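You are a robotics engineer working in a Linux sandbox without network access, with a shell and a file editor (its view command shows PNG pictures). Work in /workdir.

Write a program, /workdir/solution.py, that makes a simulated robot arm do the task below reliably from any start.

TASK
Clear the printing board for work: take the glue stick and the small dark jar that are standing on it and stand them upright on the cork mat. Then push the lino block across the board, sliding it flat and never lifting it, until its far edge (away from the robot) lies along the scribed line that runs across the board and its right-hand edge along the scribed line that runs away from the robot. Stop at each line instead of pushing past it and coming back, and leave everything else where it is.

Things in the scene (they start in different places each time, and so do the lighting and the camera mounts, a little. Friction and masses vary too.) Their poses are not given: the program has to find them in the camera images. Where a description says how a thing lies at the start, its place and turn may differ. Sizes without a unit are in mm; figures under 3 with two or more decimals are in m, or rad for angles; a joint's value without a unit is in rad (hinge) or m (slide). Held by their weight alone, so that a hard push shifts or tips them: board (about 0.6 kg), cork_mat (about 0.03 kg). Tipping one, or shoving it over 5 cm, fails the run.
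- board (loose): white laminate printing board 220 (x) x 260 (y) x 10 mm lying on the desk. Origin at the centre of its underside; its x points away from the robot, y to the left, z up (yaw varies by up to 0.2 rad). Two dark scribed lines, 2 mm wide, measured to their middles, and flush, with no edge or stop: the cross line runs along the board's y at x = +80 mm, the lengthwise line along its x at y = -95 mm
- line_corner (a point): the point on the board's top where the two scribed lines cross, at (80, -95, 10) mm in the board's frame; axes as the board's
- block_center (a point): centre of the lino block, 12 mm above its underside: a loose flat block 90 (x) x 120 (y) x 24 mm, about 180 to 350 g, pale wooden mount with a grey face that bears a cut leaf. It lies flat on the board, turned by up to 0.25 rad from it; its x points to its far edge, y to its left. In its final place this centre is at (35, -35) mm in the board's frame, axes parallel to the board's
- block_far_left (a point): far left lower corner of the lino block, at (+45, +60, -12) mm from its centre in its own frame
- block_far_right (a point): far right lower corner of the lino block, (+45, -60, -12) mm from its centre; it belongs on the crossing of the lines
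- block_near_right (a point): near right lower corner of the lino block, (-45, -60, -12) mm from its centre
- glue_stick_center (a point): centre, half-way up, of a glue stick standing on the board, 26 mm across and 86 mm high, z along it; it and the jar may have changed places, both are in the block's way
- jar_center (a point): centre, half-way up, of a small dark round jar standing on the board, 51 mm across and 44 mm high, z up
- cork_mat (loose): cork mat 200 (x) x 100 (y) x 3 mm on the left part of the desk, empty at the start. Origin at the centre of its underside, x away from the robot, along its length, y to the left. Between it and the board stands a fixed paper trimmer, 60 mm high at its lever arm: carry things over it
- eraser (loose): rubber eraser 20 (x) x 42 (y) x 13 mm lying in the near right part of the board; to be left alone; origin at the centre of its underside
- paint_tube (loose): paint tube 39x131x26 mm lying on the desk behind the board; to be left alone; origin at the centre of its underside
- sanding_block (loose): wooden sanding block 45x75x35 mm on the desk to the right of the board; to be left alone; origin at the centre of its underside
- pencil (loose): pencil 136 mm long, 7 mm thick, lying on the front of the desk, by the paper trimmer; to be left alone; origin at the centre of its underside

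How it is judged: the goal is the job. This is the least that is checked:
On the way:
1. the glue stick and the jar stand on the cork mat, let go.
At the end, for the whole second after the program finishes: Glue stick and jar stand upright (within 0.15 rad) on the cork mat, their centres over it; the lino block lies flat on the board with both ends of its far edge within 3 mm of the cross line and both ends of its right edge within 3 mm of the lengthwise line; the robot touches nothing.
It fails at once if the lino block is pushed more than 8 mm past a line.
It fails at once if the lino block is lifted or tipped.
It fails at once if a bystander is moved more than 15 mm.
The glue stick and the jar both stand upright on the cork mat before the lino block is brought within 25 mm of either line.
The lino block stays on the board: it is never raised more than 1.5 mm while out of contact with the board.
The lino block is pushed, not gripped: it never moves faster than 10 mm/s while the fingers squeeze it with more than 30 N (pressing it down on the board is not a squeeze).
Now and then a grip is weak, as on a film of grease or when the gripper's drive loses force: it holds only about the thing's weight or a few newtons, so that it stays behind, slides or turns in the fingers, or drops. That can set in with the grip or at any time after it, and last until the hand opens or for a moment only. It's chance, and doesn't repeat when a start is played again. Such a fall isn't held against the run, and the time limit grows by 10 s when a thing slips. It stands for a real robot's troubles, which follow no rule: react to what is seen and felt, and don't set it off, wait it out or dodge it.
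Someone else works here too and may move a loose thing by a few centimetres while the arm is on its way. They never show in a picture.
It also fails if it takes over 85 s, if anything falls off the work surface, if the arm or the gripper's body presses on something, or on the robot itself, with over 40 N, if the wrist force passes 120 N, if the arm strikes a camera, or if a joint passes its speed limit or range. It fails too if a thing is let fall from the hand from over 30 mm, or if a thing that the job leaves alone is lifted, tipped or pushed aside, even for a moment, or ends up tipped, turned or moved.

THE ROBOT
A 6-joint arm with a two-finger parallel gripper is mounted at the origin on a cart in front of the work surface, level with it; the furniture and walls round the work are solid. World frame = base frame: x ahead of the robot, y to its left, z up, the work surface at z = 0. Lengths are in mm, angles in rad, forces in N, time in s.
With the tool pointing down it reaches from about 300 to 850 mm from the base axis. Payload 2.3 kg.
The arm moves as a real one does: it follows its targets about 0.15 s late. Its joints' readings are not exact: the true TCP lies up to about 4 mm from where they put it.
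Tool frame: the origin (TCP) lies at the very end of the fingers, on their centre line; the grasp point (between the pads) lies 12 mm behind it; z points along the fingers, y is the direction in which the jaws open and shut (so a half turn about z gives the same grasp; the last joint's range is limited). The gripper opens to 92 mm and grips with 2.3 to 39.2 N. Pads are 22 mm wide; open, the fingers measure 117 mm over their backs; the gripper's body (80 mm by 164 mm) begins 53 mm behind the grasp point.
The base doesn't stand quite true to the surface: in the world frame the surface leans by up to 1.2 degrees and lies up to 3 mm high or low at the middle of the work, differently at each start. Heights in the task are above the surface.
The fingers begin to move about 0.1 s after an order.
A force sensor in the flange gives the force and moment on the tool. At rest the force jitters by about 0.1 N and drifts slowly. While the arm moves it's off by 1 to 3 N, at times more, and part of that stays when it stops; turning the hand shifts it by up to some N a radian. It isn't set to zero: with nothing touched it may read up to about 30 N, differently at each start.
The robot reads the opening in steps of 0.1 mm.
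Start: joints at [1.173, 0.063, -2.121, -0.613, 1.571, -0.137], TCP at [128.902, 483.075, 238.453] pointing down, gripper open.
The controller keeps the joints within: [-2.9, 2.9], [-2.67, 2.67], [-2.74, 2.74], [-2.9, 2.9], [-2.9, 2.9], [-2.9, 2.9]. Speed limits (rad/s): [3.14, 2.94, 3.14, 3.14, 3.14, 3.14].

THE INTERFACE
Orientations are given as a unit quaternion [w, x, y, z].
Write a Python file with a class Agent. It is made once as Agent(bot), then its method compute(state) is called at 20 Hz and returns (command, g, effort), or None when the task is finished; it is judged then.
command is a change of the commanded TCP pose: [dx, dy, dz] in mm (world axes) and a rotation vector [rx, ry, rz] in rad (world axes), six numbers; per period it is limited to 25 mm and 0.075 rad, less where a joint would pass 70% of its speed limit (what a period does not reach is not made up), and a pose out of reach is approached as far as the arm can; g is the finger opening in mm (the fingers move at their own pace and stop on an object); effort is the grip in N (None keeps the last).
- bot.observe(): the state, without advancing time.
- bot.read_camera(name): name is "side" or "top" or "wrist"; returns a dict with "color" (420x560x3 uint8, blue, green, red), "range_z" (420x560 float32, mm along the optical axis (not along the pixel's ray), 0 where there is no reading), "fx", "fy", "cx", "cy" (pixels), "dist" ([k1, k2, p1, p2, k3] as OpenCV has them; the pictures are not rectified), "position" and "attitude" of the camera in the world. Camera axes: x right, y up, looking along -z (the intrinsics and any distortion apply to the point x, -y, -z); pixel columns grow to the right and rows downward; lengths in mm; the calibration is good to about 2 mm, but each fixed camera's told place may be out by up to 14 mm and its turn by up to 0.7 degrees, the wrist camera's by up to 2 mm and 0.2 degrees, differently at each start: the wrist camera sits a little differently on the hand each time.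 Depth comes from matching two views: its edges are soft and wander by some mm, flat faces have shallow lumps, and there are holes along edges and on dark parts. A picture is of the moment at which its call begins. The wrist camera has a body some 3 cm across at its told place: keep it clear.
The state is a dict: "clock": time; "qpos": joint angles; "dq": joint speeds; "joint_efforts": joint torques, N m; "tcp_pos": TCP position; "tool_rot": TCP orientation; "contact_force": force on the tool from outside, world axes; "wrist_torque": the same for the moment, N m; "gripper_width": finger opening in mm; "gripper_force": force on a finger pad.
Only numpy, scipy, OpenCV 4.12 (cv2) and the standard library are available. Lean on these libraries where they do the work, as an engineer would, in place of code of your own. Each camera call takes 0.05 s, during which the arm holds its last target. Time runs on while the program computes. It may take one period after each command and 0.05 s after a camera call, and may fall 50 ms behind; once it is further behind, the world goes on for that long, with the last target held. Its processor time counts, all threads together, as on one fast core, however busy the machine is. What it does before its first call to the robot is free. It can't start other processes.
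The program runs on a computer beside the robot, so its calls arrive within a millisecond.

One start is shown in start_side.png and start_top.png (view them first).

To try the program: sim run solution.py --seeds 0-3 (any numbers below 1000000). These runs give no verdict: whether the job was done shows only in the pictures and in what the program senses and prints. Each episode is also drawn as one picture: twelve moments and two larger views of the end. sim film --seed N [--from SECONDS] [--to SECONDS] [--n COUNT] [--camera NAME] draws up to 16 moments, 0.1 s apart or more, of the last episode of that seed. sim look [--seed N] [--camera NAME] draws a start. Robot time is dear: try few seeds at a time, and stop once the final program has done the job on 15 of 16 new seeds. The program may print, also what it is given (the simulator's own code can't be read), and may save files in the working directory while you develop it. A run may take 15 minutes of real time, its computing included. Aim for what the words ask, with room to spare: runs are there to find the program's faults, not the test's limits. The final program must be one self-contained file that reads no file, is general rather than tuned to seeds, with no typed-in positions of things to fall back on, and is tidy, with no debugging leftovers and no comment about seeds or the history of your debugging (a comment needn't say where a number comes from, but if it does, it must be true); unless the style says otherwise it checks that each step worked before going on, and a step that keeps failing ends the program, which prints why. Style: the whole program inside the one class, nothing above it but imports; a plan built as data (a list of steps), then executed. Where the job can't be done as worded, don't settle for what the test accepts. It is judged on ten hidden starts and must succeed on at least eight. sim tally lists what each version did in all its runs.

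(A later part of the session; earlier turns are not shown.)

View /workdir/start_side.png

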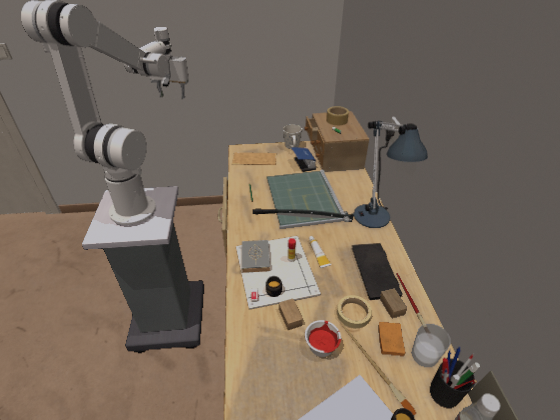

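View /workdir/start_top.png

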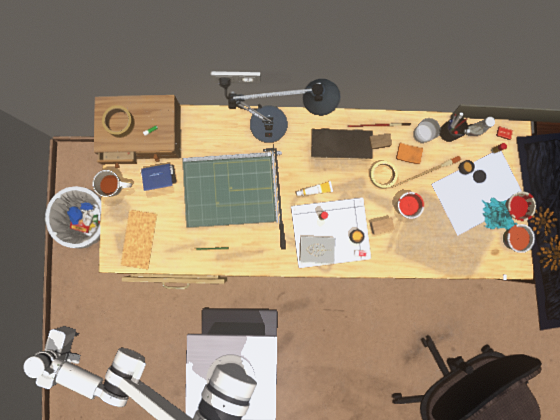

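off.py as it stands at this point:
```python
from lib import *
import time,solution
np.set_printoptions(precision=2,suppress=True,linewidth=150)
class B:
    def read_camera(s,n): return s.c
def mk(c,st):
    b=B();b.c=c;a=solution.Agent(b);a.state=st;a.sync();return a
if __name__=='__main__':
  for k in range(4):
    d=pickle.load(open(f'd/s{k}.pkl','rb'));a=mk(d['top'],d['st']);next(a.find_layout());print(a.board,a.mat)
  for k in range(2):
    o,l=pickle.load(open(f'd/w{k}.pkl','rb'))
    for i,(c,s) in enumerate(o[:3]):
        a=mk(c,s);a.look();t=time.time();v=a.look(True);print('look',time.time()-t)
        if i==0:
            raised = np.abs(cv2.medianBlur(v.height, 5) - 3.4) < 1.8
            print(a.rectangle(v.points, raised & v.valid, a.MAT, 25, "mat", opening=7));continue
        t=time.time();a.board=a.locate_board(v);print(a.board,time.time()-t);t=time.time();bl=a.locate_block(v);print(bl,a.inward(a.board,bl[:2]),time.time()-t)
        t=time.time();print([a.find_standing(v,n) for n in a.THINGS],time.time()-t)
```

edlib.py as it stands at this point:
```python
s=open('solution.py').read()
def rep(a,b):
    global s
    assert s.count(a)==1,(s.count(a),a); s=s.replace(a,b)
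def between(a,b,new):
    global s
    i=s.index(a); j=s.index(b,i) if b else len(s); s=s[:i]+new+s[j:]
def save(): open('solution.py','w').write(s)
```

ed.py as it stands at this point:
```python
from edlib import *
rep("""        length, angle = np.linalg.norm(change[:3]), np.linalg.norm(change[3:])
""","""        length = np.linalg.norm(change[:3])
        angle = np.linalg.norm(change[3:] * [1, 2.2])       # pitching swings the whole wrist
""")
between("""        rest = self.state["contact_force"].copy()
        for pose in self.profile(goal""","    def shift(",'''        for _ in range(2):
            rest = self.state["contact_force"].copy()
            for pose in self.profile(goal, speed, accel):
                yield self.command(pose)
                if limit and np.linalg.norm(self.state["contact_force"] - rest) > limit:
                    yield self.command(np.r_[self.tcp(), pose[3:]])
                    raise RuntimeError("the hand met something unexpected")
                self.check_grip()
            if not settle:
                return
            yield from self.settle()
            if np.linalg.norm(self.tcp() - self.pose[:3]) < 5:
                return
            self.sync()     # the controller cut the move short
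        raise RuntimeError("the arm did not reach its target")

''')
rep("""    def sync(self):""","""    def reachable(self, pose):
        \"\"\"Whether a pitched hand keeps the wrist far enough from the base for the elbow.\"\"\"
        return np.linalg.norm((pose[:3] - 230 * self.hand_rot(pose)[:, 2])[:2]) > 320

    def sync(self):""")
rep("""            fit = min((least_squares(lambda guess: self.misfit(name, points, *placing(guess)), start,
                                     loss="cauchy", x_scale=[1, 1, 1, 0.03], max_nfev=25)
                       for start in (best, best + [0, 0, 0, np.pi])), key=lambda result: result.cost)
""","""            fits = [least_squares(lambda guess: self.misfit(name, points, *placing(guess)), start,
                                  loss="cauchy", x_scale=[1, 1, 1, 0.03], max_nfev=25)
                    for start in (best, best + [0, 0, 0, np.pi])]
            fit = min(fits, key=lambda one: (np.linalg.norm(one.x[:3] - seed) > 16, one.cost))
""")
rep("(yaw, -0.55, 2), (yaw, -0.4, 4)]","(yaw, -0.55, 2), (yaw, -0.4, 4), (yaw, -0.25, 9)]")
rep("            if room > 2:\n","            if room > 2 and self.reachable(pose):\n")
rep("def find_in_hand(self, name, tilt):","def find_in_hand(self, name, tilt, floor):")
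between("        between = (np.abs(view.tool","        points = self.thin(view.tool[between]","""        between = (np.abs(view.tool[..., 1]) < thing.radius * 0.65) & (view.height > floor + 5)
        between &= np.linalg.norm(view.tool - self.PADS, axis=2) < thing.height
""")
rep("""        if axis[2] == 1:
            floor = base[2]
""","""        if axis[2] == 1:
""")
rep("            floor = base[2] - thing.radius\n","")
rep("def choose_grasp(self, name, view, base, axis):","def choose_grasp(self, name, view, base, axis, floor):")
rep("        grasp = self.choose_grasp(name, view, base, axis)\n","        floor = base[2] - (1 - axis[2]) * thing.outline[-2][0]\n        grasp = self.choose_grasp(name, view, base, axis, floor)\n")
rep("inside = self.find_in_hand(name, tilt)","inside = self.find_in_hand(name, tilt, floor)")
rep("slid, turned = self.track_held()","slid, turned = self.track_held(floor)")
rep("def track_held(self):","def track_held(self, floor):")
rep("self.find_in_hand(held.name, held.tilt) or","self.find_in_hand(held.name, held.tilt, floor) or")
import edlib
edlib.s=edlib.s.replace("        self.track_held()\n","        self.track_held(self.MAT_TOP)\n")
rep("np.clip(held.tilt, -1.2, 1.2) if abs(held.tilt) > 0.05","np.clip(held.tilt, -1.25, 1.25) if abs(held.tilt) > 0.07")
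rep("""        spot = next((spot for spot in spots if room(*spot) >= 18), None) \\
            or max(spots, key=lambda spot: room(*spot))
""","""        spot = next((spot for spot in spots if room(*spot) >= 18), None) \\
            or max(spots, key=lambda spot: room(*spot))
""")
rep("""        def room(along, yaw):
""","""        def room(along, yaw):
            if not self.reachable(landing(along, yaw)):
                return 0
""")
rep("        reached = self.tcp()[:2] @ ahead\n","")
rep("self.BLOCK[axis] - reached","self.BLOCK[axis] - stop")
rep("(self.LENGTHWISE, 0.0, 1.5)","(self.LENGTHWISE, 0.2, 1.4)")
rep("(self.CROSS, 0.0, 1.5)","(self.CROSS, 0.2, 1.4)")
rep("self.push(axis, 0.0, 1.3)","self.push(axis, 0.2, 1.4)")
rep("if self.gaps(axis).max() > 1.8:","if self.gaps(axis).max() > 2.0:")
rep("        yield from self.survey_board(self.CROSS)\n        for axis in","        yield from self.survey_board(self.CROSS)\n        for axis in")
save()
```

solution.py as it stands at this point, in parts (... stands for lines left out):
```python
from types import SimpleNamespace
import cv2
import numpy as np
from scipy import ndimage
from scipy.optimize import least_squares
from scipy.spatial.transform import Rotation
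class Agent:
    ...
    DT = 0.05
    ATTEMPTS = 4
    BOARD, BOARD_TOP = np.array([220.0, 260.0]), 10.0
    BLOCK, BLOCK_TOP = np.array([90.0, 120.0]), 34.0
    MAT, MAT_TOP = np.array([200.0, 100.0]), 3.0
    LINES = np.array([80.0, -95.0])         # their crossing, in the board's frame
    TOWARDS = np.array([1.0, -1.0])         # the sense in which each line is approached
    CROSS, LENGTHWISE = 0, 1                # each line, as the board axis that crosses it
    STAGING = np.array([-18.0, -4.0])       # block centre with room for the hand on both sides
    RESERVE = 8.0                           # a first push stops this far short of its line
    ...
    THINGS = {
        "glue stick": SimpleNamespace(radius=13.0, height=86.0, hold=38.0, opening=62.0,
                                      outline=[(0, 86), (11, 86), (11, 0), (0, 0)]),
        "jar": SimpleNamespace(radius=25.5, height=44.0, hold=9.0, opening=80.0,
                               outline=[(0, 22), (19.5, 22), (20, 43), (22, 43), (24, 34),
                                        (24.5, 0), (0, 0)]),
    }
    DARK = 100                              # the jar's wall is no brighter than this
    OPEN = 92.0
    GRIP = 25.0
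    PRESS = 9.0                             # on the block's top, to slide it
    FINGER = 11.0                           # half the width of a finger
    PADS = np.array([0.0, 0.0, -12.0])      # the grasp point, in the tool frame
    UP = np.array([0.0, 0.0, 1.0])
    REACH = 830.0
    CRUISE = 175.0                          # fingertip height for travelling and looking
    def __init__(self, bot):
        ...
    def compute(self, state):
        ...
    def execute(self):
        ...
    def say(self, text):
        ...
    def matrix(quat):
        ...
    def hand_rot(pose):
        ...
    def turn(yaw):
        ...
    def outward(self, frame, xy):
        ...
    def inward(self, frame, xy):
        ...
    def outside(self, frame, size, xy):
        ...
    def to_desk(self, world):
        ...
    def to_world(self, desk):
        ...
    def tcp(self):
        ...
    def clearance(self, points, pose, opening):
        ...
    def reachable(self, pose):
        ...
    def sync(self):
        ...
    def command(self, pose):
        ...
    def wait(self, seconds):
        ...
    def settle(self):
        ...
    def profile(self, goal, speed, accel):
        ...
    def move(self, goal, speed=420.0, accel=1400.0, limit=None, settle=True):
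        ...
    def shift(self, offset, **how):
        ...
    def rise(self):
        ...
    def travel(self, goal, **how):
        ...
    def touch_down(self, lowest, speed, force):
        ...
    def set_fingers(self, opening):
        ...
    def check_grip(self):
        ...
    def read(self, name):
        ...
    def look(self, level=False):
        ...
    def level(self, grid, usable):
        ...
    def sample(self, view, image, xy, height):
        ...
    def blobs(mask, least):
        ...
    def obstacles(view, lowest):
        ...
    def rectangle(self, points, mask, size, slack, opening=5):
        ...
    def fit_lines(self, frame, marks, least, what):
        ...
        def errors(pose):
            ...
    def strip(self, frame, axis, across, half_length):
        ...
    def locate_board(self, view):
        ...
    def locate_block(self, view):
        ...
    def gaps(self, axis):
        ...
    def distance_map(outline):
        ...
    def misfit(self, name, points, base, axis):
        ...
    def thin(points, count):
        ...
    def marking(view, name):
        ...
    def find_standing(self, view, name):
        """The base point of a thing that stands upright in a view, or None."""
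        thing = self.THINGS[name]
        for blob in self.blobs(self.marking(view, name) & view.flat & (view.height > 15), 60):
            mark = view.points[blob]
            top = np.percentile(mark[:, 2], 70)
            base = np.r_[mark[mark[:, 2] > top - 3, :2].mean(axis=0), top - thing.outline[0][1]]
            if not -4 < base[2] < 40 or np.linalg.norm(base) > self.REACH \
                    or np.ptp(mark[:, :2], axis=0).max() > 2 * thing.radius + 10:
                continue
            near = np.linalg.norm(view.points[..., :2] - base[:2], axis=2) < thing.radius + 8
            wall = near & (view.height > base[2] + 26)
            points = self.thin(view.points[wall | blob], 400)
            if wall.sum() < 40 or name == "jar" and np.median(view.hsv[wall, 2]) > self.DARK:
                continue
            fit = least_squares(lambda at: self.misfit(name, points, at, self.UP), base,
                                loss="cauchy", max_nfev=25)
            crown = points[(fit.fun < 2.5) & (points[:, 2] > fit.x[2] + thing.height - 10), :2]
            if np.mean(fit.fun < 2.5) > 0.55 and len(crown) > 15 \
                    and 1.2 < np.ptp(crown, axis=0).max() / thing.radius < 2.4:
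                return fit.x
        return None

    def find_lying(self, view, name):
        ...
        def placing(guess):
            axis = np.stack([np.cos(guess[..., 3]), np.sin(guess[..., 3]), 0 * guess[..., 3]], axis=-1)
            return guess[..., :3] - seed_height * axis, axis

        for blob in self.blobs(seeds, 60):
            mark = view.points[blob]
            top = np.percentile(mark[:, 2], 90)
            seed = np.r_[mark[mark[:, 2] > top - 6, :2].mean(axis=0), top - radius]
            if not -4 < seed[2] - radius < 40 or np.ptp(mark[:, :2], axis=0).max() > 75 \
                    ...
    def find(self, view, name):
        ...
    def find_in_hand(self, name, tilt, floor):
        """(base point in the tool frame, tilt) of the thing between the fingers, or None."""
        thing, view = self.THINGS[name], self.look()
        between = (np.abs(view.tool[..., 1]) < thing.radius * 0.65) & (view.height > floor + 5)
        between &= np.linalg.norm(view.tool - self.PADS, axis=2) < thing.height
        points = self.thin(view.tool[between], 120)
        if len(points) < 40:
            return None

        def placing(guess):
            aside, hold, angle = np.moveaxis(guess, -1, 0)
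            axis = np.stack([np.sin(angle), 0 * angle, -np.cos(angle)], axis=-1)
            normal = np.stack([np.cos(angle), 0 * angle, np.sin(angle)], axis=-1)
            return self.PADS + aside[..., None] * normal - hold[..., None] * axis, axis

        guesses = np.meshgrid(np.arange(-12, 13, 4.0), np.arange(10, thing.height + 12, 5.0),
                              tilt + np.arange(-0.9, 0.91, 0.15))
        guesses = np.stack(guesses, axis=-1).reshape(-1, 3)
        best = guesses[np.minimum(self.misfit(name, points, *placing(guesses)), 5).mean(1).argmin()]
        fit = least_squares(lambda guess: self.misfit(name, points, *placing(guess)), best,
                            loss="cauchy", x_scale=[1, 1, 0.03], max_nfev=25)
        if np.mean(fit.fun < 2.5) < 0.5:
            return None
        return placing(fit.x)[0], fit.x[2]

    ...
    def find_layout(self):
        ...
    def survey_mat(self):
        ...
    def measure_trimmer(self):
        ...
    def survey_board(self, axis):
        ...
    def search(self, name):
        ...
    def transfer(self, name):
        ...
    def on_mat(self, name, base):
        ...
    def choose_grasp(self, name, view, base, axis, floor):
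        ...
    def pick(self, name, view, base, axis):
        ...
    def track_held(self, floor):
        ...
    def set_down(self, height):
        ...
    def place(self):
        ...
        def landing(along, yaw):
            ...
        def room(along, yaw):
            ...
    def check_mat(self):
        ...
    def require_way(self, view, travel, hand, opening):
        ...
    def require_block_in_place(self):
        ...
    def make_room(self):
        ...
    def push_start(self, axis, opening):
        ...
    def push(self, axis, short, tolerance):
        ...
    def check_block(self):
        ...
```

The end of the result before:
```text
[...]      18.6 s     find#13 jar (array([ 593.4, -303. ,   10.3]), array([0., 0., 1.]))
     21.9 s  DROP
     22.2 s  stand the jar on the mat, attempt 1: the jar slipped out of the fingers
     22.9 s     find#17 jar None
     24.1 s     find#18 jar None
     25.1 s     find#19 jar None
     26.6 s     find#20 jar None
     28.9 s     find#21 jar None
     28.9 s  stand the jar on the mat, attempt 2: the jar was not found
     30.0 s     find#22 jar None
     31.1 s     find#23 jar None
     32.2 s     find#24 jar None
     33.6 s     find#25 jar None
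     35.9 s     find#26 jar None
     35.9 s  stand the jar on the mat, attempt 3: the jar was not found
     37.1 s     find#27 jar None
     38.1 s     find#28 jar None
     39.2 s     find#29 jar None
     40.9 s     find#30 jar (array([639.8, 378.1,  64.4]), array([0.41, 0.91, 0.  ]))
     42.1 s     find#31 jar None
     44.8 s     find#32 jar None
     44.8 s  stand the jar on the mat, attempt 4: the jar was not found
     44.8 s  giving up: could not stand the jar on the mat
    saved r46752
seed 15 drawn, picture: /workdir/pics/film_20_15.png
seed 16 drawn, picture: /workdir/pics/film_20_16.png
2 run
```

```bash
cd /workdir; wc -l solution.py; grep -c "def " solution.py; grep "    def " solution.py | sort | uniq -d; ls -la d | head -30; sim film --seed 15 --from 24.5 --to 27 --n 8 --camera wrist; sim film --seed 16 --from 21.8 --to 24.5 --n 12 --camera side
```

View /workdir/pics/film_20_16.png

```text
889 solution.py
71
        def placing(guess):
total 528252
drwxr-xr-x 2 agent agent     4096 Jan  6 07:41 .
drwxr-xr-x 4 agent agent     4096 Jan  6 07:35 ..
-rw-r--r-- 1 agent agent 67108864 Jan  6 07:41 r14996.pkl
-rw-r--r-- 1 agent agent 46705763 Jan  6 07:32 r23892.pkl
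-rw-r--r-- 1 agent agent 31723753 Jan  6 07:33 r28431.pkl
-rw-r--r-- 1 agent agent 56891920 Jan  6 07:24 r3246.pkl
-rw-r--r-- 1 agent agent 65145445 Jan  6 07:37 r37265.pkl
-rw-r--r-- 1 agent agent 53505387 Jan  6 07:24 r37496.pkl
-rw-r--r-- 1 agent agent 54899836 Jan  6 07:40 r46752.pkl
-rw-r--r-- 1 agent agent 65049254 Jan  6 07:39 r50992.pkl
-rw-r--r-- 1 agent agent 63416678 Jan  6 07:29 r61332.pkl
-rw-r--r-- 1 agent agent  4941090 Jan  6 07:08 s0.pkl
-rw-r--r-- 1 agent agent  4941090 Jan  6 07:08 s1.pkl
-rw-r--r-- 1 agent agent  4941090 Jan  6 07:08 s2.pkl
-rw-r--r-- 1 agent agent  4941090 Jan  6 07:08 s3.pkl
-rw-r--r-- 1 agent agent  8334024 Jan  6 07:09 w0.pkl
-rw-r--r-- 1 agent agent  8334024 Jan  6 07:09 w1.pkl
picture: /workdir/pics/part_0_15.png
picture: /workdir/pics/part_1_16.png
```

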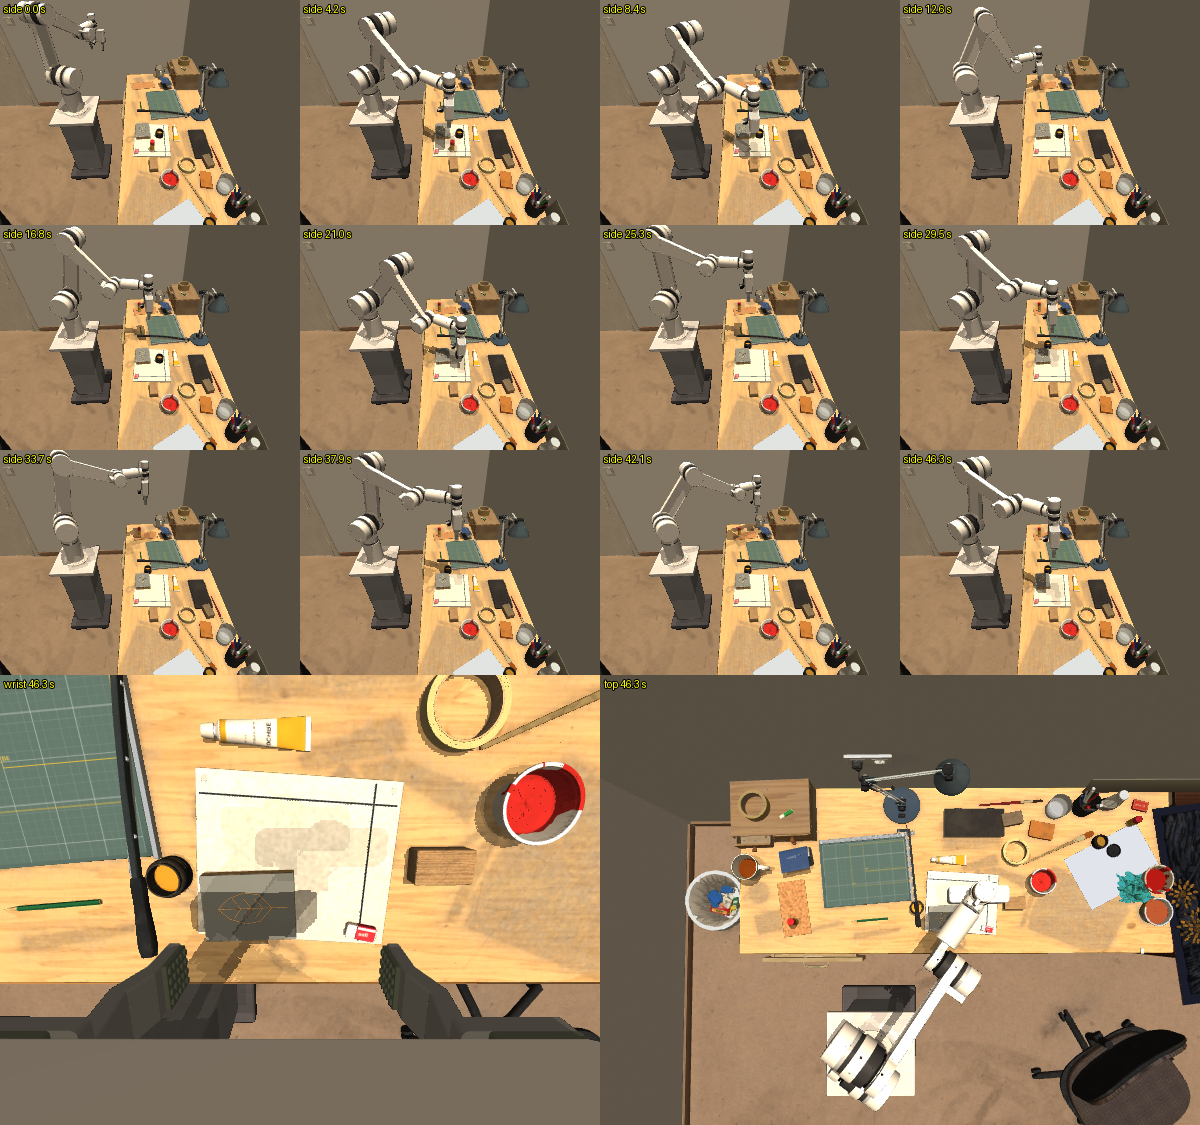

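View /workdir/pics/part_0_15.png

```bash
cd /workdir; sed -n 1,330p solution.py
```

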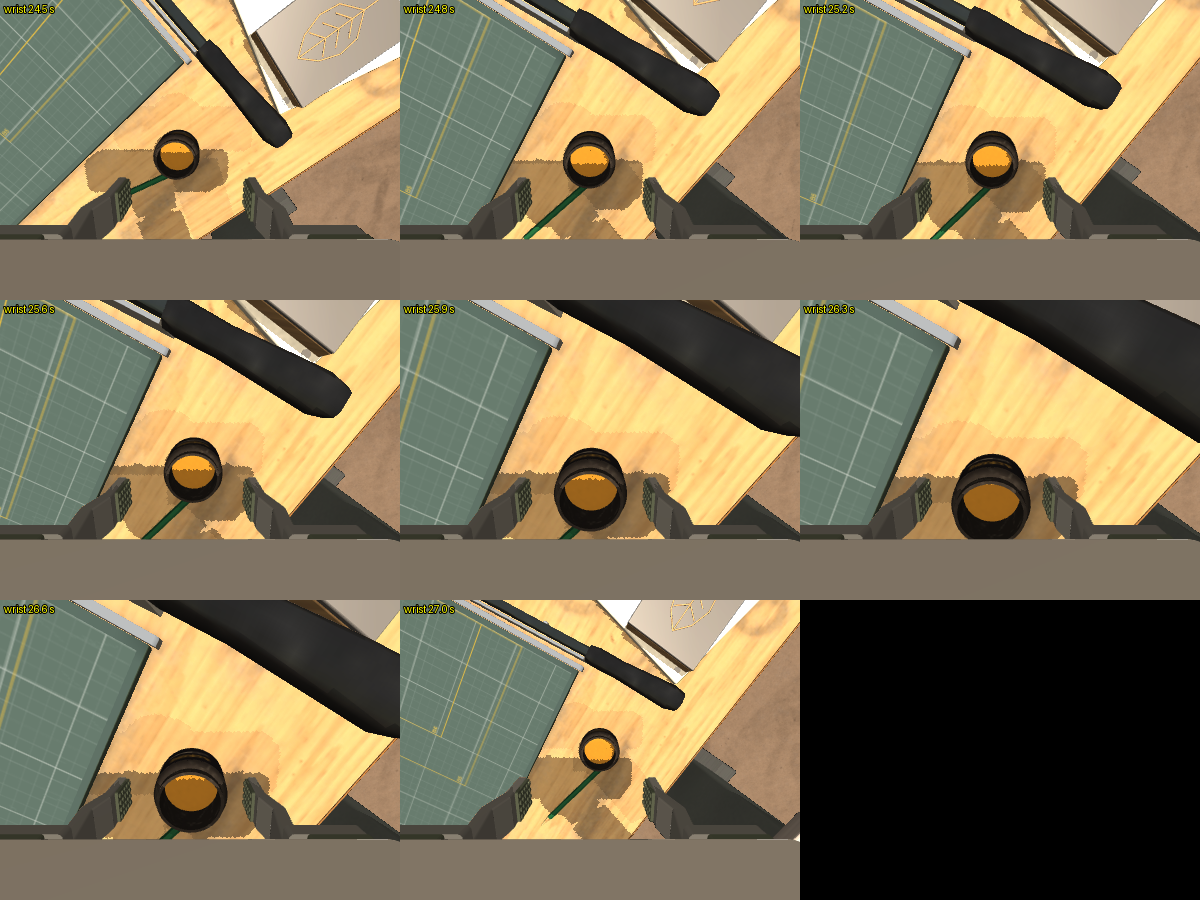

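```text
from types import SimpleNamespace

import cv2
import numpy as np
from scipy import ndimage
from scipy.optimize import least_squares
from scipy.spatial.transform import Rotation


class Agent:
    """Clears the printing board onto the cork mat, then pushes the lino block to the lines.

    Planning is done in the desk frame: the world frame, levelled to the desk as the wrist
    camera last saw it. A hand pose is (x, y, z, yaw, pitch), pitch 0 pointing straight down;
    the pose of a flat thing is (x, y, yaw). Steps are generators that yield one command per
    period and raise RuntimeError when a check fails. Units are mm, rad, N and s.
    """

    DT = 0.05
    ATTEMPTS = 4

    BOARD, BOARD_TOP = np.array([220.0, 260.0]), 10.0
    BLOCK, BLOCK_TOP = np.array([90.0, 120.0]), 34.0
    MAT, MAT_TOP = np.array([200.0, 100.0]), 3.0
    LINES = np.array([80.0, -95.0])         # their crossing, in the board's frame
    TOWARDS = np.array([1.0, -1.0])         # the sense in which each line is approached
    CROSS, LENGTHWISE = 0, 1                # each line, as the board axis that crosses it
    STAGING = np.array([-18.0, -4.0])       # block centre with room for the hand on both sides
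    RESERVE = 8.0                           # a first push stops this far short of its line

    # outline: (radius, height) along the surface; hold: height of the fingertips in the grip
    THINGS = {
        "glue stick": SimpleNamespace(radius=13.0, height=86.0, hold=38.0, opening=62.0,
                                      outline=[(0, 86), (11, 86), (11, 0), (0, 0)]),
        "jar": SimpleNamespace(radius=25.5, height=44.0, hold=9.0, opening=80.0,
                               outline=[(0, 22), (19.5, 22), (20, 43), (22, 43), (24, 34),
                                        (24.5, 0), (0, 0)]),
    }
    DARK = 100                              # the jar's wall is no brighter than this

    OPEN = 92.0
    GRIP = 25.0
    PRESS = 9.0                             # on the block's top, to slide it
    FINGER = 11.0                           # half the width of a finger
    PADS = np.array([0.0, 0.0, -12.0])      # the grasp point, in the tool frame
    UP = np.array([0.0, 0.0, 1.0])
    REACH = 830.0
    CRUISE = 175.0                          # fingertip height for travelling and looking

    def __init__(self, bot):
        self.bot = bot
        self.plan = [
            ("find the board and the mat", self.find_layout, ()),
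            ("look at the mat", self.survey_mat, ()),
            ("measure the trimmer", self.measure_trimmer, ()),
            ("stand the glue stick on the mat", self.transfer, ("glue stick",)),
            ("stand the jar on the mat", self.transfer, ("jar",)),
            ("check both on the mat", self.check_mat, ()),
            ("slide the block clear of the trimmer", self.make_room, ()),
            ("push close to the cross line", self.push, (self.CROSS, self.RESERVE, 7.0)),
            ("push close to the lengthwise line", self.push, (self.LENGTHWISE, self.RESERVE, 7.0)),
            ("push to the lengthwise line", self.push, (self.LENGTHWISE, 0.2, 1.4)),
            ("push to the cross line", self.push, (self.CROSS, 0.2, 1.4)),
            ("check the block", self.check_block, ()),
        ]
        self.state = None
        self.desk_rot, self.desk_height = np.eye(3), 0.0
        self.pose = self.sent = None        # commanded pose, in the desk and the world frame
        self.opening = self.OPEN
        self.rays = {}
        self.board = self.block = self.mat = None
        self.trimmer = np.empty((0, 3))
        self.carry_height = self.CRUISE
        self.view = None                    # last survey, kept until the arm moves again
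        self.seen = {}                      # name -> where it was last seen
        self.held = None
        self.contact = [None, None]         # TCP to block edge while pushing, for each line
        self.distance_maps = {name: self.distance_map(thing.outline)
                              for name, thing in self.THINGS.items()}
        self.commands = self.execute()

    def compute(self, state):
        self.state = state
        return next(self.commands, None)

    def execute(self):
        self.sync()
        for title, step, args in self.plan:
            for attempt in range(1, self.ATTEMPTS + 1):
                try:
                    yield from step(*args)
                    break
                except RuntimeError as fault:
                    self.say(f"{title}, attempt {attempt}: {fault}")
                    yield from self.rise()
            else:
                self.say(f"giving up: could not {title}")
                return
            self.say(f"done: {title}")

    def say(self, text):
        print(f"{self.state['clock']:5.1f} s  {text}")

    # ---------------------------------------------------------------- geometry

    @staticmethod
    def matrix(quat):
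        return Rotation.from_quat(np.roll(quat, -1)).as_matrix()

    @staticmethod
    def hand_rot(pose):
        return Rotation.from_euler("xyz", [np.pi, -pose[4], pose[3]]).as_matrix()

    @staticmethod
    def turn(yaw):
        return np.array([[np.cos(yaw), -np.sin(yaw)], [np.sin(yaw), np.cos(yaw)]])

    def outward(self, frame, xy):
        return np.asarray(xy) @ self.turn(frame[2]).T + frame[:2]

    def inward(self, frame, xy):
        return (np.asarray(xy) - frame[:2]) @ self.turn(frame[2])

    def outside(self, frame, size, xy):
        """How far points lie outside a rectangle; negative inside it."""
        return (np.abs(self.inward(frame, xy)) - size / 2).max(axis=-1)

    def to_desk(self, world):
        return world @ self.desk_rot - [0, 0, self.desk_height]

    def to_world(self, desk):
        return (desk + np.array([0, 0, self.desk_height])) @ self.desk_rot.T

    def tcp(self):
        return self.to_desk(self.state["tcp_pos"])

    def clearance(self, points, pose, opening):
        """Least distance from the hand at a pose to the points of obstacles."""
        local = (points - pose[:3]) @ self.hand_rot(pose)
        local[:, 1] = np.abs(local[:, 1])
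        parts = [((-11, opening / 2, -65), (11, opening / 2 + 13, 0)),      # fingers
                 ((-12, opening / 2, -65), (12, opening / 2 + 45, -50)),    # their carriers
                 ((-40, 0, -250), (40, 82, -65)),                           # body
                 ((40, 0, -175), (92, 25, -132))]                           # camera
        return min(np.linalg.norm(local - np.clip(local, low, high), axis=1).min(initial=99.0)
                   for low, high in parts)

    # ---------------------------------------------------------------- motion

    def reachable(self, pose):
        """Whether a pitched hand keeps the wrist far enough from the base for the elbow."""
        return np.linalg.norm((pose[:3] - 230 * self.hand_rot(pose)[:, 2])[:2]) > 320

    def sync(self):
        """Takes the measured pose as the commanded one."""
        rot = self.matrix(self.state["tool_rot"])
        self.sent = self.state["tcp_pos"].copy(), rot
        rot = self.desk_rot.T @ rot
        near = self.state["qpos"][0] - self.state["qpos"][5]
        yaw = near + (np.arctan2(rot[0, 1], -rot[1, 1]) - near + np.pi) % (2 * np.pi) - np.pi
        self.pose = np.r_[self.tcp(), yaw, np.arcsin(rot[2, 0])]

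    def command(self, pose):
        pos, rot = self.to_world(pose[:3]), self.desk_rot @ self.hand_rot(pose)
        change = np.r_[pos - self.sent[0], Rotation.from_matrix(rot @ self.sent[1].T).as_rotvec()]
        self.pose, self.sent, self.view = pose, (pos, rot), None
        return change, self.opening, self.GRIP

    def wait(self, seconds):
        for _ in range(round(seconds / self.DT)):
            yield np.zeros(6), self.opening, self.GRIP

    def settle(self):
        yield from self.wait(0.15)
        for _ in range(10):
            if np.abs(self.state["dq"]).max() < 0.012:
                break
            yield from self.wait(self.DT)

    def profile(self, goal, speed, accel):
        """The poses, one per period, of a straight move with ramped speed."""
        start = self.pose
        change = np.asarray(goal, float) - start
        length = np.linalg.norm(change[:3])
        angle = np.linalg.norm(change[3:] * [1, 2.2])       # pitching swings the whole wrist
        cruise = max(length / speed, angle / 1.35, np.sqrt(length / accel), np.sqrt(angle / 5))
        ramp = max(length / accel, angle / 5) / max(cruise, self.DT)
        rate = np.convolve(*(np.ones(int(t / self.DT) + 1) for t in (cruise, ramp)))
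        return start + np.outer(np.cumsum(rate) / rate.sum(), change)

    def move(self, goal, speed=420.0, accel=1400.0, limit=None, settle=True):
        """Moves straight to a pose; stops with a fault if the force changes by the limit."""
        for _ in range(2):
            rest = self.state["contact_force"].copy()
            for pose in self.profile(goal, speed, accel):
                yield self.command(pose)
                if limit and np.linalg.norm(self.state["contact_force"] - rest) > limit:
                    yield self.command(np.r_[self.tcp(), pose[3:]])
                    raise RuntimeError("the hand met something unexpected")
                self.check_grip()
            if not settle:
                return
            yield from self.settle()
            if np.linalg.norm(self.tcp() - self.pose[:3]) < 5:
                return
            self.sync()     # the controller cut the move short
        raise RuntimeError("the arm did not reach its target")

    def shift(self, offset, **how):
        yield from self.move(self.pose + np.r_[offset, 0, 0], **how)

    def rise(self):
        if self.pose[2] < self.CRUISE - 30:
            yield from self.shift([0, 0, self.CRUISE - 20 - self.pose[2]], settle=False)

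    def travel(self, goal, **how):
        yield from self.rise()
        yield from self.move(goal, **how)

    def touch_down(self, lowest, speed, force):
        """Lowers the hand until it is held up by a force. Returns whether it was."""
        rest = self.state["contact_force"][2]
        for pose in self.profile(np.r_[self.pose[:2], lowest, self.pose[3:]], speed, 300.0):
            yield self.command(pose)
            if self.state["contact_force"][2] - rest > force:
                yield self.command(np.r_[pose[:2], self.tcp()[2] - 0.7, pose[3:]])
                return True
            self.check_grip()
        yield from self.settle()
        return self.state["contact_force"][2] - rest > force

    def set_fingers(self, opening):
        self.opening = opening
        yield from self.wait(0.2)
        for _ in range(40):
            before = self.state["gripper_width"]
            yield from self.wait(self.DT)
            if abs(self.state["gripper_width"] - before) < 0.15:
                break

    def check_grip(self):
        if self.held and self.state["gripper_width"] < self.held.width - 8:
            name, self.held, self.opening = self.held.name, None, self.OPEN
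            self.seen[name] = self.tcp()[:2]
            raise RuntimeError(f"the {name} slipped out of the fingers")

    # ---------------------------------------------------------------- cameras

    def read(self, name):
        """A camera's picture, with a world point (NaN without depth) for each pixel."""
        shot = self.bot.read_camera(name)
        lens = np.array([[shot["fx"], 0, shot["cx"]], [0, shot["fy"], shot["cy"]], [0, 0, 1]])
        depth = cv2.medianBlur(shot["range_z"], 3)
        if name not in self.rays:
            pixels = np.indices(depth.shape, float)[::-1].reshape(2, -1).T
            x, y = cv2.undistortPoints(pixels[:, None].copy(), lens, shot["dist"])[:, 0].T
            self.rays[name] = np.c_[x, -y, -np.ones_like(x)]
        rot = self.matrix(shot["attitude"])
        points = self.rays[name] @ rot.T * np.where(depth > 0, depth, np.nan).reshape(-1, 1)
        return SimpleNamespace(color=shot["color"], depth=depth, lens=lens, dist=shot["dist"],
                               rot=rot, position=shot["position"], world=points + shot["position"])

    def look(self, level=False):
        """A wrist picture without the hand in it; level: fit the desk frame to it first."""
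        view = self.read("wrist")
        shape = view.depth.shape
        tool = (view.world - self.state["tcp_pos"]) @ self.matrix(self.state["tool_rot"])
        view.tool = tool.reshape(*shape, 3)
        x, y, z = np.moveaxis(view.tool, 2, 0)
        fingers = (np.abs(x) < 16) & (z < 3) & (np.abs(y) > self.state["gripper_width"] / 2 - 3.5)
        body = (np.abs(x) < 45) & (np.abs(y) < 95) & (z < -58)
        view.hand = cv2.dilate(np.uint8(fingers | body), np.ones((7, 7))) > 0
        step = cv2.morphologyEx(view.depth, cv2.MORPH_GRADIENT, np.ones((3, 3)))
        view.valid = (view.depth > 0) & ~view.hand
        view.flat = view.valid & (step < 5)
        if level:
            self.level(view.world.reshape(*shape, 3)[::5, ::5], view.flat[::5, ::5])
        view.points = self.to_desk(view.world).reshape(*shape, 3)
        view.height = np.where(view.valid, view.points[..., 2], -99).astype(np.float32)
        view.hsv = cv2.cvtColor(view.color, cv2.COLOR_BGR2HSV)
        view.subject = None
        return view

    def level(self, grid, usable):
        """Fits the desk frame: the slope all flat faces share, then the lowest large one."""
        grid = np.where((usable & (np.abs(grid[..., 2]) < 40))[..., None], grid, np.nan)
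        steps = np.vstack([(grid[6:] - grid[:-6]).reshape(-1, 3),
                           (grid[:, 6:] - grid[:, :-6]).reshape(-1, 3)])
        points = grid[np.isfinite(grid[..., 2])]
        if len(points) < 500:
            raise RuntimeError("the desk is not in view")
        slope = np.zeros(2)
        for band in (3.0, 1.5, 1.5):
            same = steps[np.abs(steps[:, 2] - steps[:, :2] @ slope) < band]
            slope = np.linalg.lstsq(same[:, :2], same[:, 2], rcond=None)[0]
        plane = np.r_[slope, np.percentile(points[:, 2] - points[:, :2] @ slope, 12)]
        design = np.c_[points[:, :2], np.ones(len(points))]
        for band in (2.0, 1.5, 1.2):
            on = np.abs(points[:, 2] - design @ plane) < band
            plane = np.linalg.lstsq(design[on], points[on, 2], rcond=None)[0]
        normal = np.r_[-plane[:2], 1] / np.linalg.norm(np.r_[plane[:2], 1])
        if normal[2] < np.cos(0.05):
            raise RuntimeError("the desk's plane came out too steep")
        self.desk_rot = Rotation.align_vectors(normal, [0, 0, 1])[0].as_matrix()
        self.desk_height = plane[2] * normal[2]
        self.pose = np.r_[self.to_desk(self.sent[0]), self.pose[3:]]

    def sample(self, view, image, xy, height):
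        """An image's values at a 2-D array of places at one height above the desk."""
        places = np.c_[xy.reshape(-1, 2), np.full(xy.size // 2, height)]
        seen = (self.to_world(places) - view.position) @ view.rot * [1, -1, -1]
        pixels = cv2.projectPoints(seen, np.zeros(3), np.zeros(3), view.lens, view.dist)[0]
        return cv2.remap(np.float32(image), np.float32(pixels).reshape(xy.shape), None,
                         cv2.INTER_LINEAR)

    @staticmethod
    def blobs(mask, least):
        """Masks of the connected parts of at least so many pixels, largest first."""
        _, labels, stats, _ = cv2.connectedComponentsWithStats(np.uint8(mask))
        areas = stats[1:, cv2.CC_STAT_AREA]
        return (labels == i + 1 for i in np.argsort(-areas) if areas[i] >= least)

    @staticmethod
    def obstacles(view, lowest):
        return view.points[::2, ::2][(view.flat & (view.height > lowest))[::2, ::2]]

    # ---------------------------------------------------------------- flat things

    def rectangle(self, points, mask, size, slack, opening=5):
        """Pose of the rectangle of a given size that a mask shows, or None."""
```

```bash
cd /workdir; rm d/r14996.pkl; cat > ih.py <<'E'
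from off import *
import glob,copy
rng=np.random.default_rng(0)
bad=n=0;T=[]
for f in sorted(glob.glob('d/r*.pkl')):
    log,shots=pickle.load(open(f,'rb'))
    for i,(nm,c,st,dr,dh) in enumerate(shots):
        w=st['gripper_width'];z=st['tcp_pos'][2]
        if nm!='wrist' or abs(rot(st['tool_rot'])[2,2])<.99: continue
        name='jar' if (abs(w-49)<2 and st['gripper_force']>10) or (abs(w-80)<1 and z<30) else 'glue stick' if abs(w-24.5)<1 or (abs(w-62)<1 and z<60) else None
        if not name: continue
        out=[]
        for k in range(4):
            c2=dict(c);d=np.r_[rng.uniform(-2,2),rng.choice([-3.5,3.5]),rng.uniform(-1,1)]*(k>0);c2['position']=c['position']+rot(st['tool_rot'])@d
            a=mk(c2,st);a.desk_rot,a.desk_height=dr,dh;a.sync();r=a.find_in_hand(name,0,10)
            out.append(None if r is None else np.r_[r[0][[0,2]]-d[[0,2]],r[1]*10].round(1).tolist())
        o=[x for x in out if x]
        n+=1
        if len(o)<4 or np.ptp(o,axis=0).max()>1.0 or abs(o[0][2])>.6: bad+=1;print(f,i,name,w,out)
print(bad,n)
E
OMP_NUM_THREADS=1 python3 ih.py | tail -12
cat > ed.py <<'E'
from edlib import *
rep("""        fit = least_squares(lambda guess: self.misfit(name, points, *placing(guess)), best,
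                            loss="cauchy", x_scale=[1, 1, 0.03], max_nfev=25)
        if np.mean(fit.fun < 2.5) < 0.5:
            return None
        return placing(fit.x)[0], fit.x[2]
""","""        fit = least_squares(lambda guess: self.misfit(name, points - [0, guess[3], 0], *placing(guess[:3])),
                            np.r_[best, 0], loss="cauchy", x_scale=[1, 1, 0.03, 1], max_nfev=30)
        if np.mean(fit.fun < 2.5) < 0.5:
            return None
        return placing(fit.x[:3])[0], fit.x[2]
""")
rep("points = self.thin(view.tool[between], 120)","points = self.thin(view.tool[between], 160)")
rep("thing.radius * 0.65) &","thing.radius * 0.8) &")
rep("wall = near & (view.height > base[2] + 26)","wall = near & (view.height > base[2] + 26) & (view.height < base[2] + thing.height + 8)")
rep("if not -4 < seed[2] - radius < 40 or","if not -4 < seed[2] - radius < 36 or")
save()
E
python3 ed.py; echo; OMP_NUM_THREADS=1 python3 ih.py | tail -20
cat > bl.py <<'E'
from off import *
import glob
for f in sorted(glob.glob('d/r*.pkl')):
    log,shots=pickle.load(open(f,'rb'))
    for i,(nm,c,st,dr,dh) in enumerate(shots):
        if nm!='wrist' or st['tcp_pos'][1]>-200 or abs(st['tcp_pos'][2]-170)>12 or st['gripper_force']>2 or st['clock']<30: continue
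        a=mk(c,st);a.desk_rot,a.desk_height=dr,dh;a.sync();v=a.look(True);fl=a.fit_lines
        def g(frame,marks,least,what):
            r=fl(frame,marks,least,what);print('  |',(r-frame).round(1)[:2],[(len(p),round(float(np.median(a.inward(r,p)[:,ax]-val)),1) if len(p) else 0) for p,ax,val in marks],end='');return r
        a.fit_lines=g
        try: print(f[2:8],i,end='');a.board=a.locate_board(v);a.locate_block(v);print()
        except RuntimeError as e: print(e)
E
OMP_NUM_THREADS=1 python3 bl.py
```

```text
d/r50992.pkl 14 jar 80.0 [[1.1, 9.4, -0.2], [1.1, 9.3, -0.2], [1.4, 9.4, -0.0], [2.2, 9.4, -0.2]]
d/r50992.pkl 15 jar 48.6 [[1.1, 9.8, -0.2], [-2.1, 9.9, 0.3], [-1.2, 9.9, -0.1], [1.0, 9.7, -0.1]]
d/r50992.pkl 16 jar 48.6 [[1.0, 9.5, -0.2], [3.1, 9.3, -0.7], [3.1, 9.3, -0.7], [0.5, 9.9, 0.1]]
d/r50992.pkl 19 jar 80.0 [[1.6, 10.3, -0.3], [4.6, 10.1, -0.4], [2.5, 10.3, -0.2], [3.0, 10.2, -0.3]]
d/r50992.pkl 20 jar 48.800000000000004 [[1.4, 10.1, -0.2], [3.0, 9.9, -0.1], [1.4, 10.0, -0.3], [1.3, 9.9, -0.4]]
d/r50992.pkl 21 jar 48.800000000000004 [[1.2, 10.0, -0.1], [4.2, 10.0, -0.1], [11.4, 7.9, -2.4], [1.4, 10.1, -0.3]]
d/r61332.pkl 5 glue stick 62.0 [[0.0, 38.4, 0.1], [-1.6, 38.4, 0.2], [-1.3, 38.5, 0.2], [-0.3, 38.5, 0.1]]
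d/r61332.pkl 6 glue stick 24.5 [[-0.4, 38.7, 0.1], [-1.1, 38.7, 0.2], [-1.7, 38.7, 0.2], [-1.1, 38.7, 0.2]]
d/r61332.pkl 10 glue stick 24.5 [[-0.4, 38.7, 0.1], [-0.3, 38.7, 0.1], [-0.0, 38.8, -0.0], [-1.3, 38.7, 0.2]]
d/r61332.pkl 18 jar 80.0 [[0.6, 7.5, -0.1], [0.3, 7.4, -0.4], [2.9, 7.6, -0.0], [0.8, 7.7, 0.1]]
d/r61332.pkl 20 jar 49.0 [[0.9, 7.9, -0.4], [0.8, 8.0, -0.4], [2.2, 8.2, 0.1], [0.8, 8.0, -0.4]]
52 88

d/r23892.pkl 15 glue stick 24.6 [[-34.1, 25.9, 8.6], [-34.4, 25.4, 8.8], [-34.2, 25.8, 8.7], [-34.5, 25.4, 8.8]]
d/r23892.pkl 16 glue stick 24.6 [[-34.4, 25.3, 8.7], [-34.4, 25.2, 8.7], [-34.3, 25.4, 8.7], [-34.2, 25.4, 8.7]]
d/r23892.pkl 22 jar 48.800000000000004 [[1.5, 9.8, -0.4], [3.5, 9.8, -0.2], [1.4, 9.9, -0.3], [1.0, 9.9, -0.2]]
d/r3246.pkl 15 jar 48.5 [[0.0, 9.9, -0.0], [3.6, 9.7, -0.2], [0.2, 9.8, -0.1], [3.4, 9.7, -0.2]]
d/r37265.pkl 13 glue stick 23.900000000000002 [[-32.3, 28.2, 8.6], [-32.3, 28.3, 8.6], [-32.3, 28.2, 8.6], [-32.3, 28.3, 8.6]]
d/r37265.pkl 14 glue stick 23.900000000000002 [[-32.4, 28.0, 8.6], [-32.4, 28.0, 8.6], [-32.3, 28.1, 8.6], [-32.2, 28.2, 8.6]]
d/r37265.pkl 21 jar 48.400000000000006 [[0.8, 10.2, -0.2], [3.2, 10.1, -0.1], [3.2, 10.1, -0.1], [2.7, 10.2, -0.0]]
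d/r37265.pkl 24 jar 48.400000000000006 [[0.5, 10.1, -0.0], [0.7, 10.0, -0.2], [4.5, 9.9, -0.3], [0.5, 10.2, -0.0]]
d/r37496.pkl 16 jar 49.300000000000004 [[0.6, 9.7, -0.1], [0.9, 9.7, -0.1], [3.6, 9.6, -0.2], [0.7, 9.8, -0.1]]
d/r46752.pkl 15 jar 48.5 [[0.3, 9.4, -0.2], [1.9, 9.5, -0.0], [0.3, 9.5, -0.1], [0.2, 9.4, -0.1]]
d/r50992.pkl 19 jar 80.0 [[1.3, 10.5, -0.1], [4.8, 9.9, -0.4], [1.4, 10.3, -0.3], [1.6, 10.3, -0.3]]
d/r50992.pkl 23 jar 48.800000000000004 [[1.3, 10.1, -0.2], [1.4, 10.0, -0.3], [1.4, 9.9, -0.2], [4.7, 9.8, -0.2]]
12 88
r23892 19  | [0.3 0.9] [(102, 0.0), (60, -0.0)]too little of the block's outline is visible
r3246. 21  | [-0.5 -0.4] [(118, 0.0), (86, -0.0)]  | [ 0.4 -0.2] [(34, 0.0), (39, -0.0)]
r3246. 23  | [ 1.2 -0.3] [(118, -0.0), (84, 0.0)]  | [ 0.8 -0.1] [(53, 0.0), (39, -0.2), (39, 1.1)]
r3246. 25  | [ 1.  -0.2] [(118, -0.0), (85, 0.0)]  | [-0.2  0.6] [(54, 0.1), (54, -0.1), (39, -1.1), (39, 0.1)]
r3246. 27  | [ 0.7 -0.3] [(115, -0.0), (84, 0.0)]  | [-0.1  0.9] [(54, -0.0), (54, 0.0), (39, -1.1), (39, 0.2)]
r3246. 29  | [0.2 0.1] [(118, 0.0), (83, -0.0)]  | [0.2 0.1] [(54, -0.1), (54, 0.1), (39, -0.2), (39, 1.0)]
r3246. 31  | [ 0.3 -0.4] [(118, -0.0), (34, -0.0)]  | [-0.1  0.4] [(54, -0.0), (54, 0.0), (39, -0.2), (39, 1.0)]
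r3246. 33  | [ 0.4 -0.3] [(52, 0.0), (36, 0.0)]  | [0.6 0.4] [(54, -0.2), (54, 0.3), (39, -0.2), (39, 1.0)]
r37265 17  | [0.3 0.9] [(117, 0.0), (58, -0.0)]  | [1.7 0.8] [(47, 0.0), (14, -1.3), (39, 0.0)]
r37265 26  | [0.7 0.1] [(117, 0.0), (85, -0.0)]  | [ 1.  -0.6] [(34, -0.0), (39, -0.0)]
r37265 28  | [-0.3  0.6] [(118, 0.0), (86, -0.0)]  | [ 1.3 -0.4] [(54, -0.0), (38, -0.6), (39, 0.3)]
r37265 30  | [0.2 0.6] [(94, -0.0), (85, -0.0)]  | [ 0.3 -0.1] [(54, -0.2), (54, 0.2), (39, -0.4), (39, 0.3)]
r37265 31  | [ 0.2 -0.4] [(67, -0.0), (84, -0.0)]  | [-0.1 -0.1] [(54, -0.3), (54, 0.2), (39, -0.8), (39, 0.2)]
r37265 33  | [-0.1 -0. ] [(106, -0.0), (79, 0.0)]  | [0.7 0.1] [(53, -0.2), (54, 0.2), (39, -0.5), (39, 0.3)]
r37265 35  | [ 0.7 -0.1] [(114, 0.0), (34, -0.0)]  | [ 0.6 -0.9] [(54, -0.2), (54, 0.2), (39, -0.4), (39, 0.4)]
r37265 36  | [0.6 0.5] [(117, -0.0), (23, 0.0)]  | [-0.   0.4] [(54, -0.2), (54, 0.2), (39, -0.4), (39, 0.3)]
r37265 38  | [-0.4  0.7] [(52, 0.0), (36, -0.0)]  | [0.3 0.8] [(54, -0.2), (54, 0.3), (39, -0.3), (39, 0.2)]
r37496 21  | [ 0.1 -0.3] [(117, -0.0), (85, -0.0)]  | [ 1.3 -0.6] [(34, -0.0), (39, 0.0)]
r37496 23  | [-0.3  0.3] [(117, 0.0), (86, -0.0)]  | [1.1 0.4] [(54, 0.0), (39, -0.2), (39, 0.3)]
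r37496 25  | [0.5 0.2] [(94, 0.0), (85, -0.0)]  | [0.2 0.3] [(54, -0.2), (54, 0.3), (39, -0.0), (39, 0.3)]
r37496 27  | [ 0.8 -0. ] [(117, 0.0), (85, -0.0)]  | [ 0.3 -0.1] [(54, -0.2), (54, 0.2), (39, -0.1), (39, 0.0)]
r37496 29  | [ 1.2 -0.2] [(117, 0.0), (34, -0.0)]  | [-0.5  0.3] [(54, -0.2), (54, 0.2), (39, -0.1), (38, 0.1)]
r37496 31  | [ 0.8 -0.1] [(50, -0.0), (34, -0.0)]  | [0.  0.2] [(54, -1.8), (54, 0.1), (39, -0.1), (39, 0.0)]
r50992 26  | [-0.  -0.3] [(117, 0.0), (83, 0.0)]  | [1.3 0.2] [(26, 0.0), (38, 0.0)]
r50992 28  | [ 0.4 -0.6] [(117, 0.0), (84, 0.0)]  | [0.6 0.1] [(54, 0.0), (39, -0.2), (39, 0.2)]
r50992 30  | [ 0.1 -0.4] [(109, -0.0), (84, -0.0)]  | [ 0.  -0.3] [(54, -0.1), (54, 0.1), (39, -0.2), (39, 0.3)]
r50992 31  | [ 0.  -0.5] [(62, -0.0), (84, 0.0)]  | [-0.3 -1.1] [(54, -0.8), (54, 0.2), (39, -0.0)]
r50992 33  | [ 0.1 -0.1] [(77, 0.0), (84, -0.0)]  | [ 0.7 -0.9] [(54, -0.8), (54, 0.2), (39, -0.3), (39, 0.2)]
r50992 35  | [ 0.5 -1.2] [(101, -0.0), (33, -0.0)]  | [ 0.  -0.4] [(54, -0.9), (54, 0.2), (31, -0.2), (39, 0.1)]
r50992 36  | [-0.  -0.6] [(114, -0.0), (33, -0.0)]  | [-0.4 -0.5] [(54, -0.1), (54, 0.1), (39, -0.1), (39, 0.4)]
r50992 38  | [ 0.4 -0.2] [(51, -0.0), (34, 0.0)]  | [-0.1 -0. ] [(54, -0.0), (54, 0.1), (39, -0.1), (39, 0.3)]
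r61332 25  | [-0.7  0.4] [(118, -0.0), (90, 0.0)]  | [-1.4 -0.6] [(38, 0.1), (39, 0.0)]
r61332 27  | [-0.1 -0.1] [(118, -0.0), (89, 0.0)]  | [ 1.1 -0.8] [(54, -0.1), (39, -0.3), (39, 0.3)]
r61332 29  | [-0.1 -0.2] [(118, -0.0), (89, 0.0)]  | [-0.2 -0.4] [(54, -0.2), (54, 0.2), (39, -0.3), (39, 0.5)]
r61332 30  | [0.1 0.2] [(116, -0.0), (88, 0.0)]  | [ 0.  -1.1] [(54, -0.2), (54, 0.2), (39, -0.2), (39, 0.8)]
r61332 32  | [ 0.4 -0.1] [(118, -0.0), (89, -0.0)]  | [ 0.3 -0.2] [(54, -0.1), (54, 0.1), (39, -0.2), (39, 0.7)]
r61332 34  | [ 0.2 -0.2] [(118, -0.0), (39, 0.0)]  | [-0.3 -0. ] [(54, -0.1), (54, 0.1), (39, -0.2), (39, 0.3)]
r61332 35  | [-0.1 -0.2] [(118, 0.0), (38, -0.0)]  | [-0.4 -0.5] [(54, -0.1), (54, 0.1), (39, -0.2), (39, 0.3)]
r61332 37  | [-0.3 -0.1] [(51, 0.0), (38, -0.0)]  | [-0.2  0.6] [(54, -0.2), (54, 0.2), (39, -0.3), (39, 0.3)]
```

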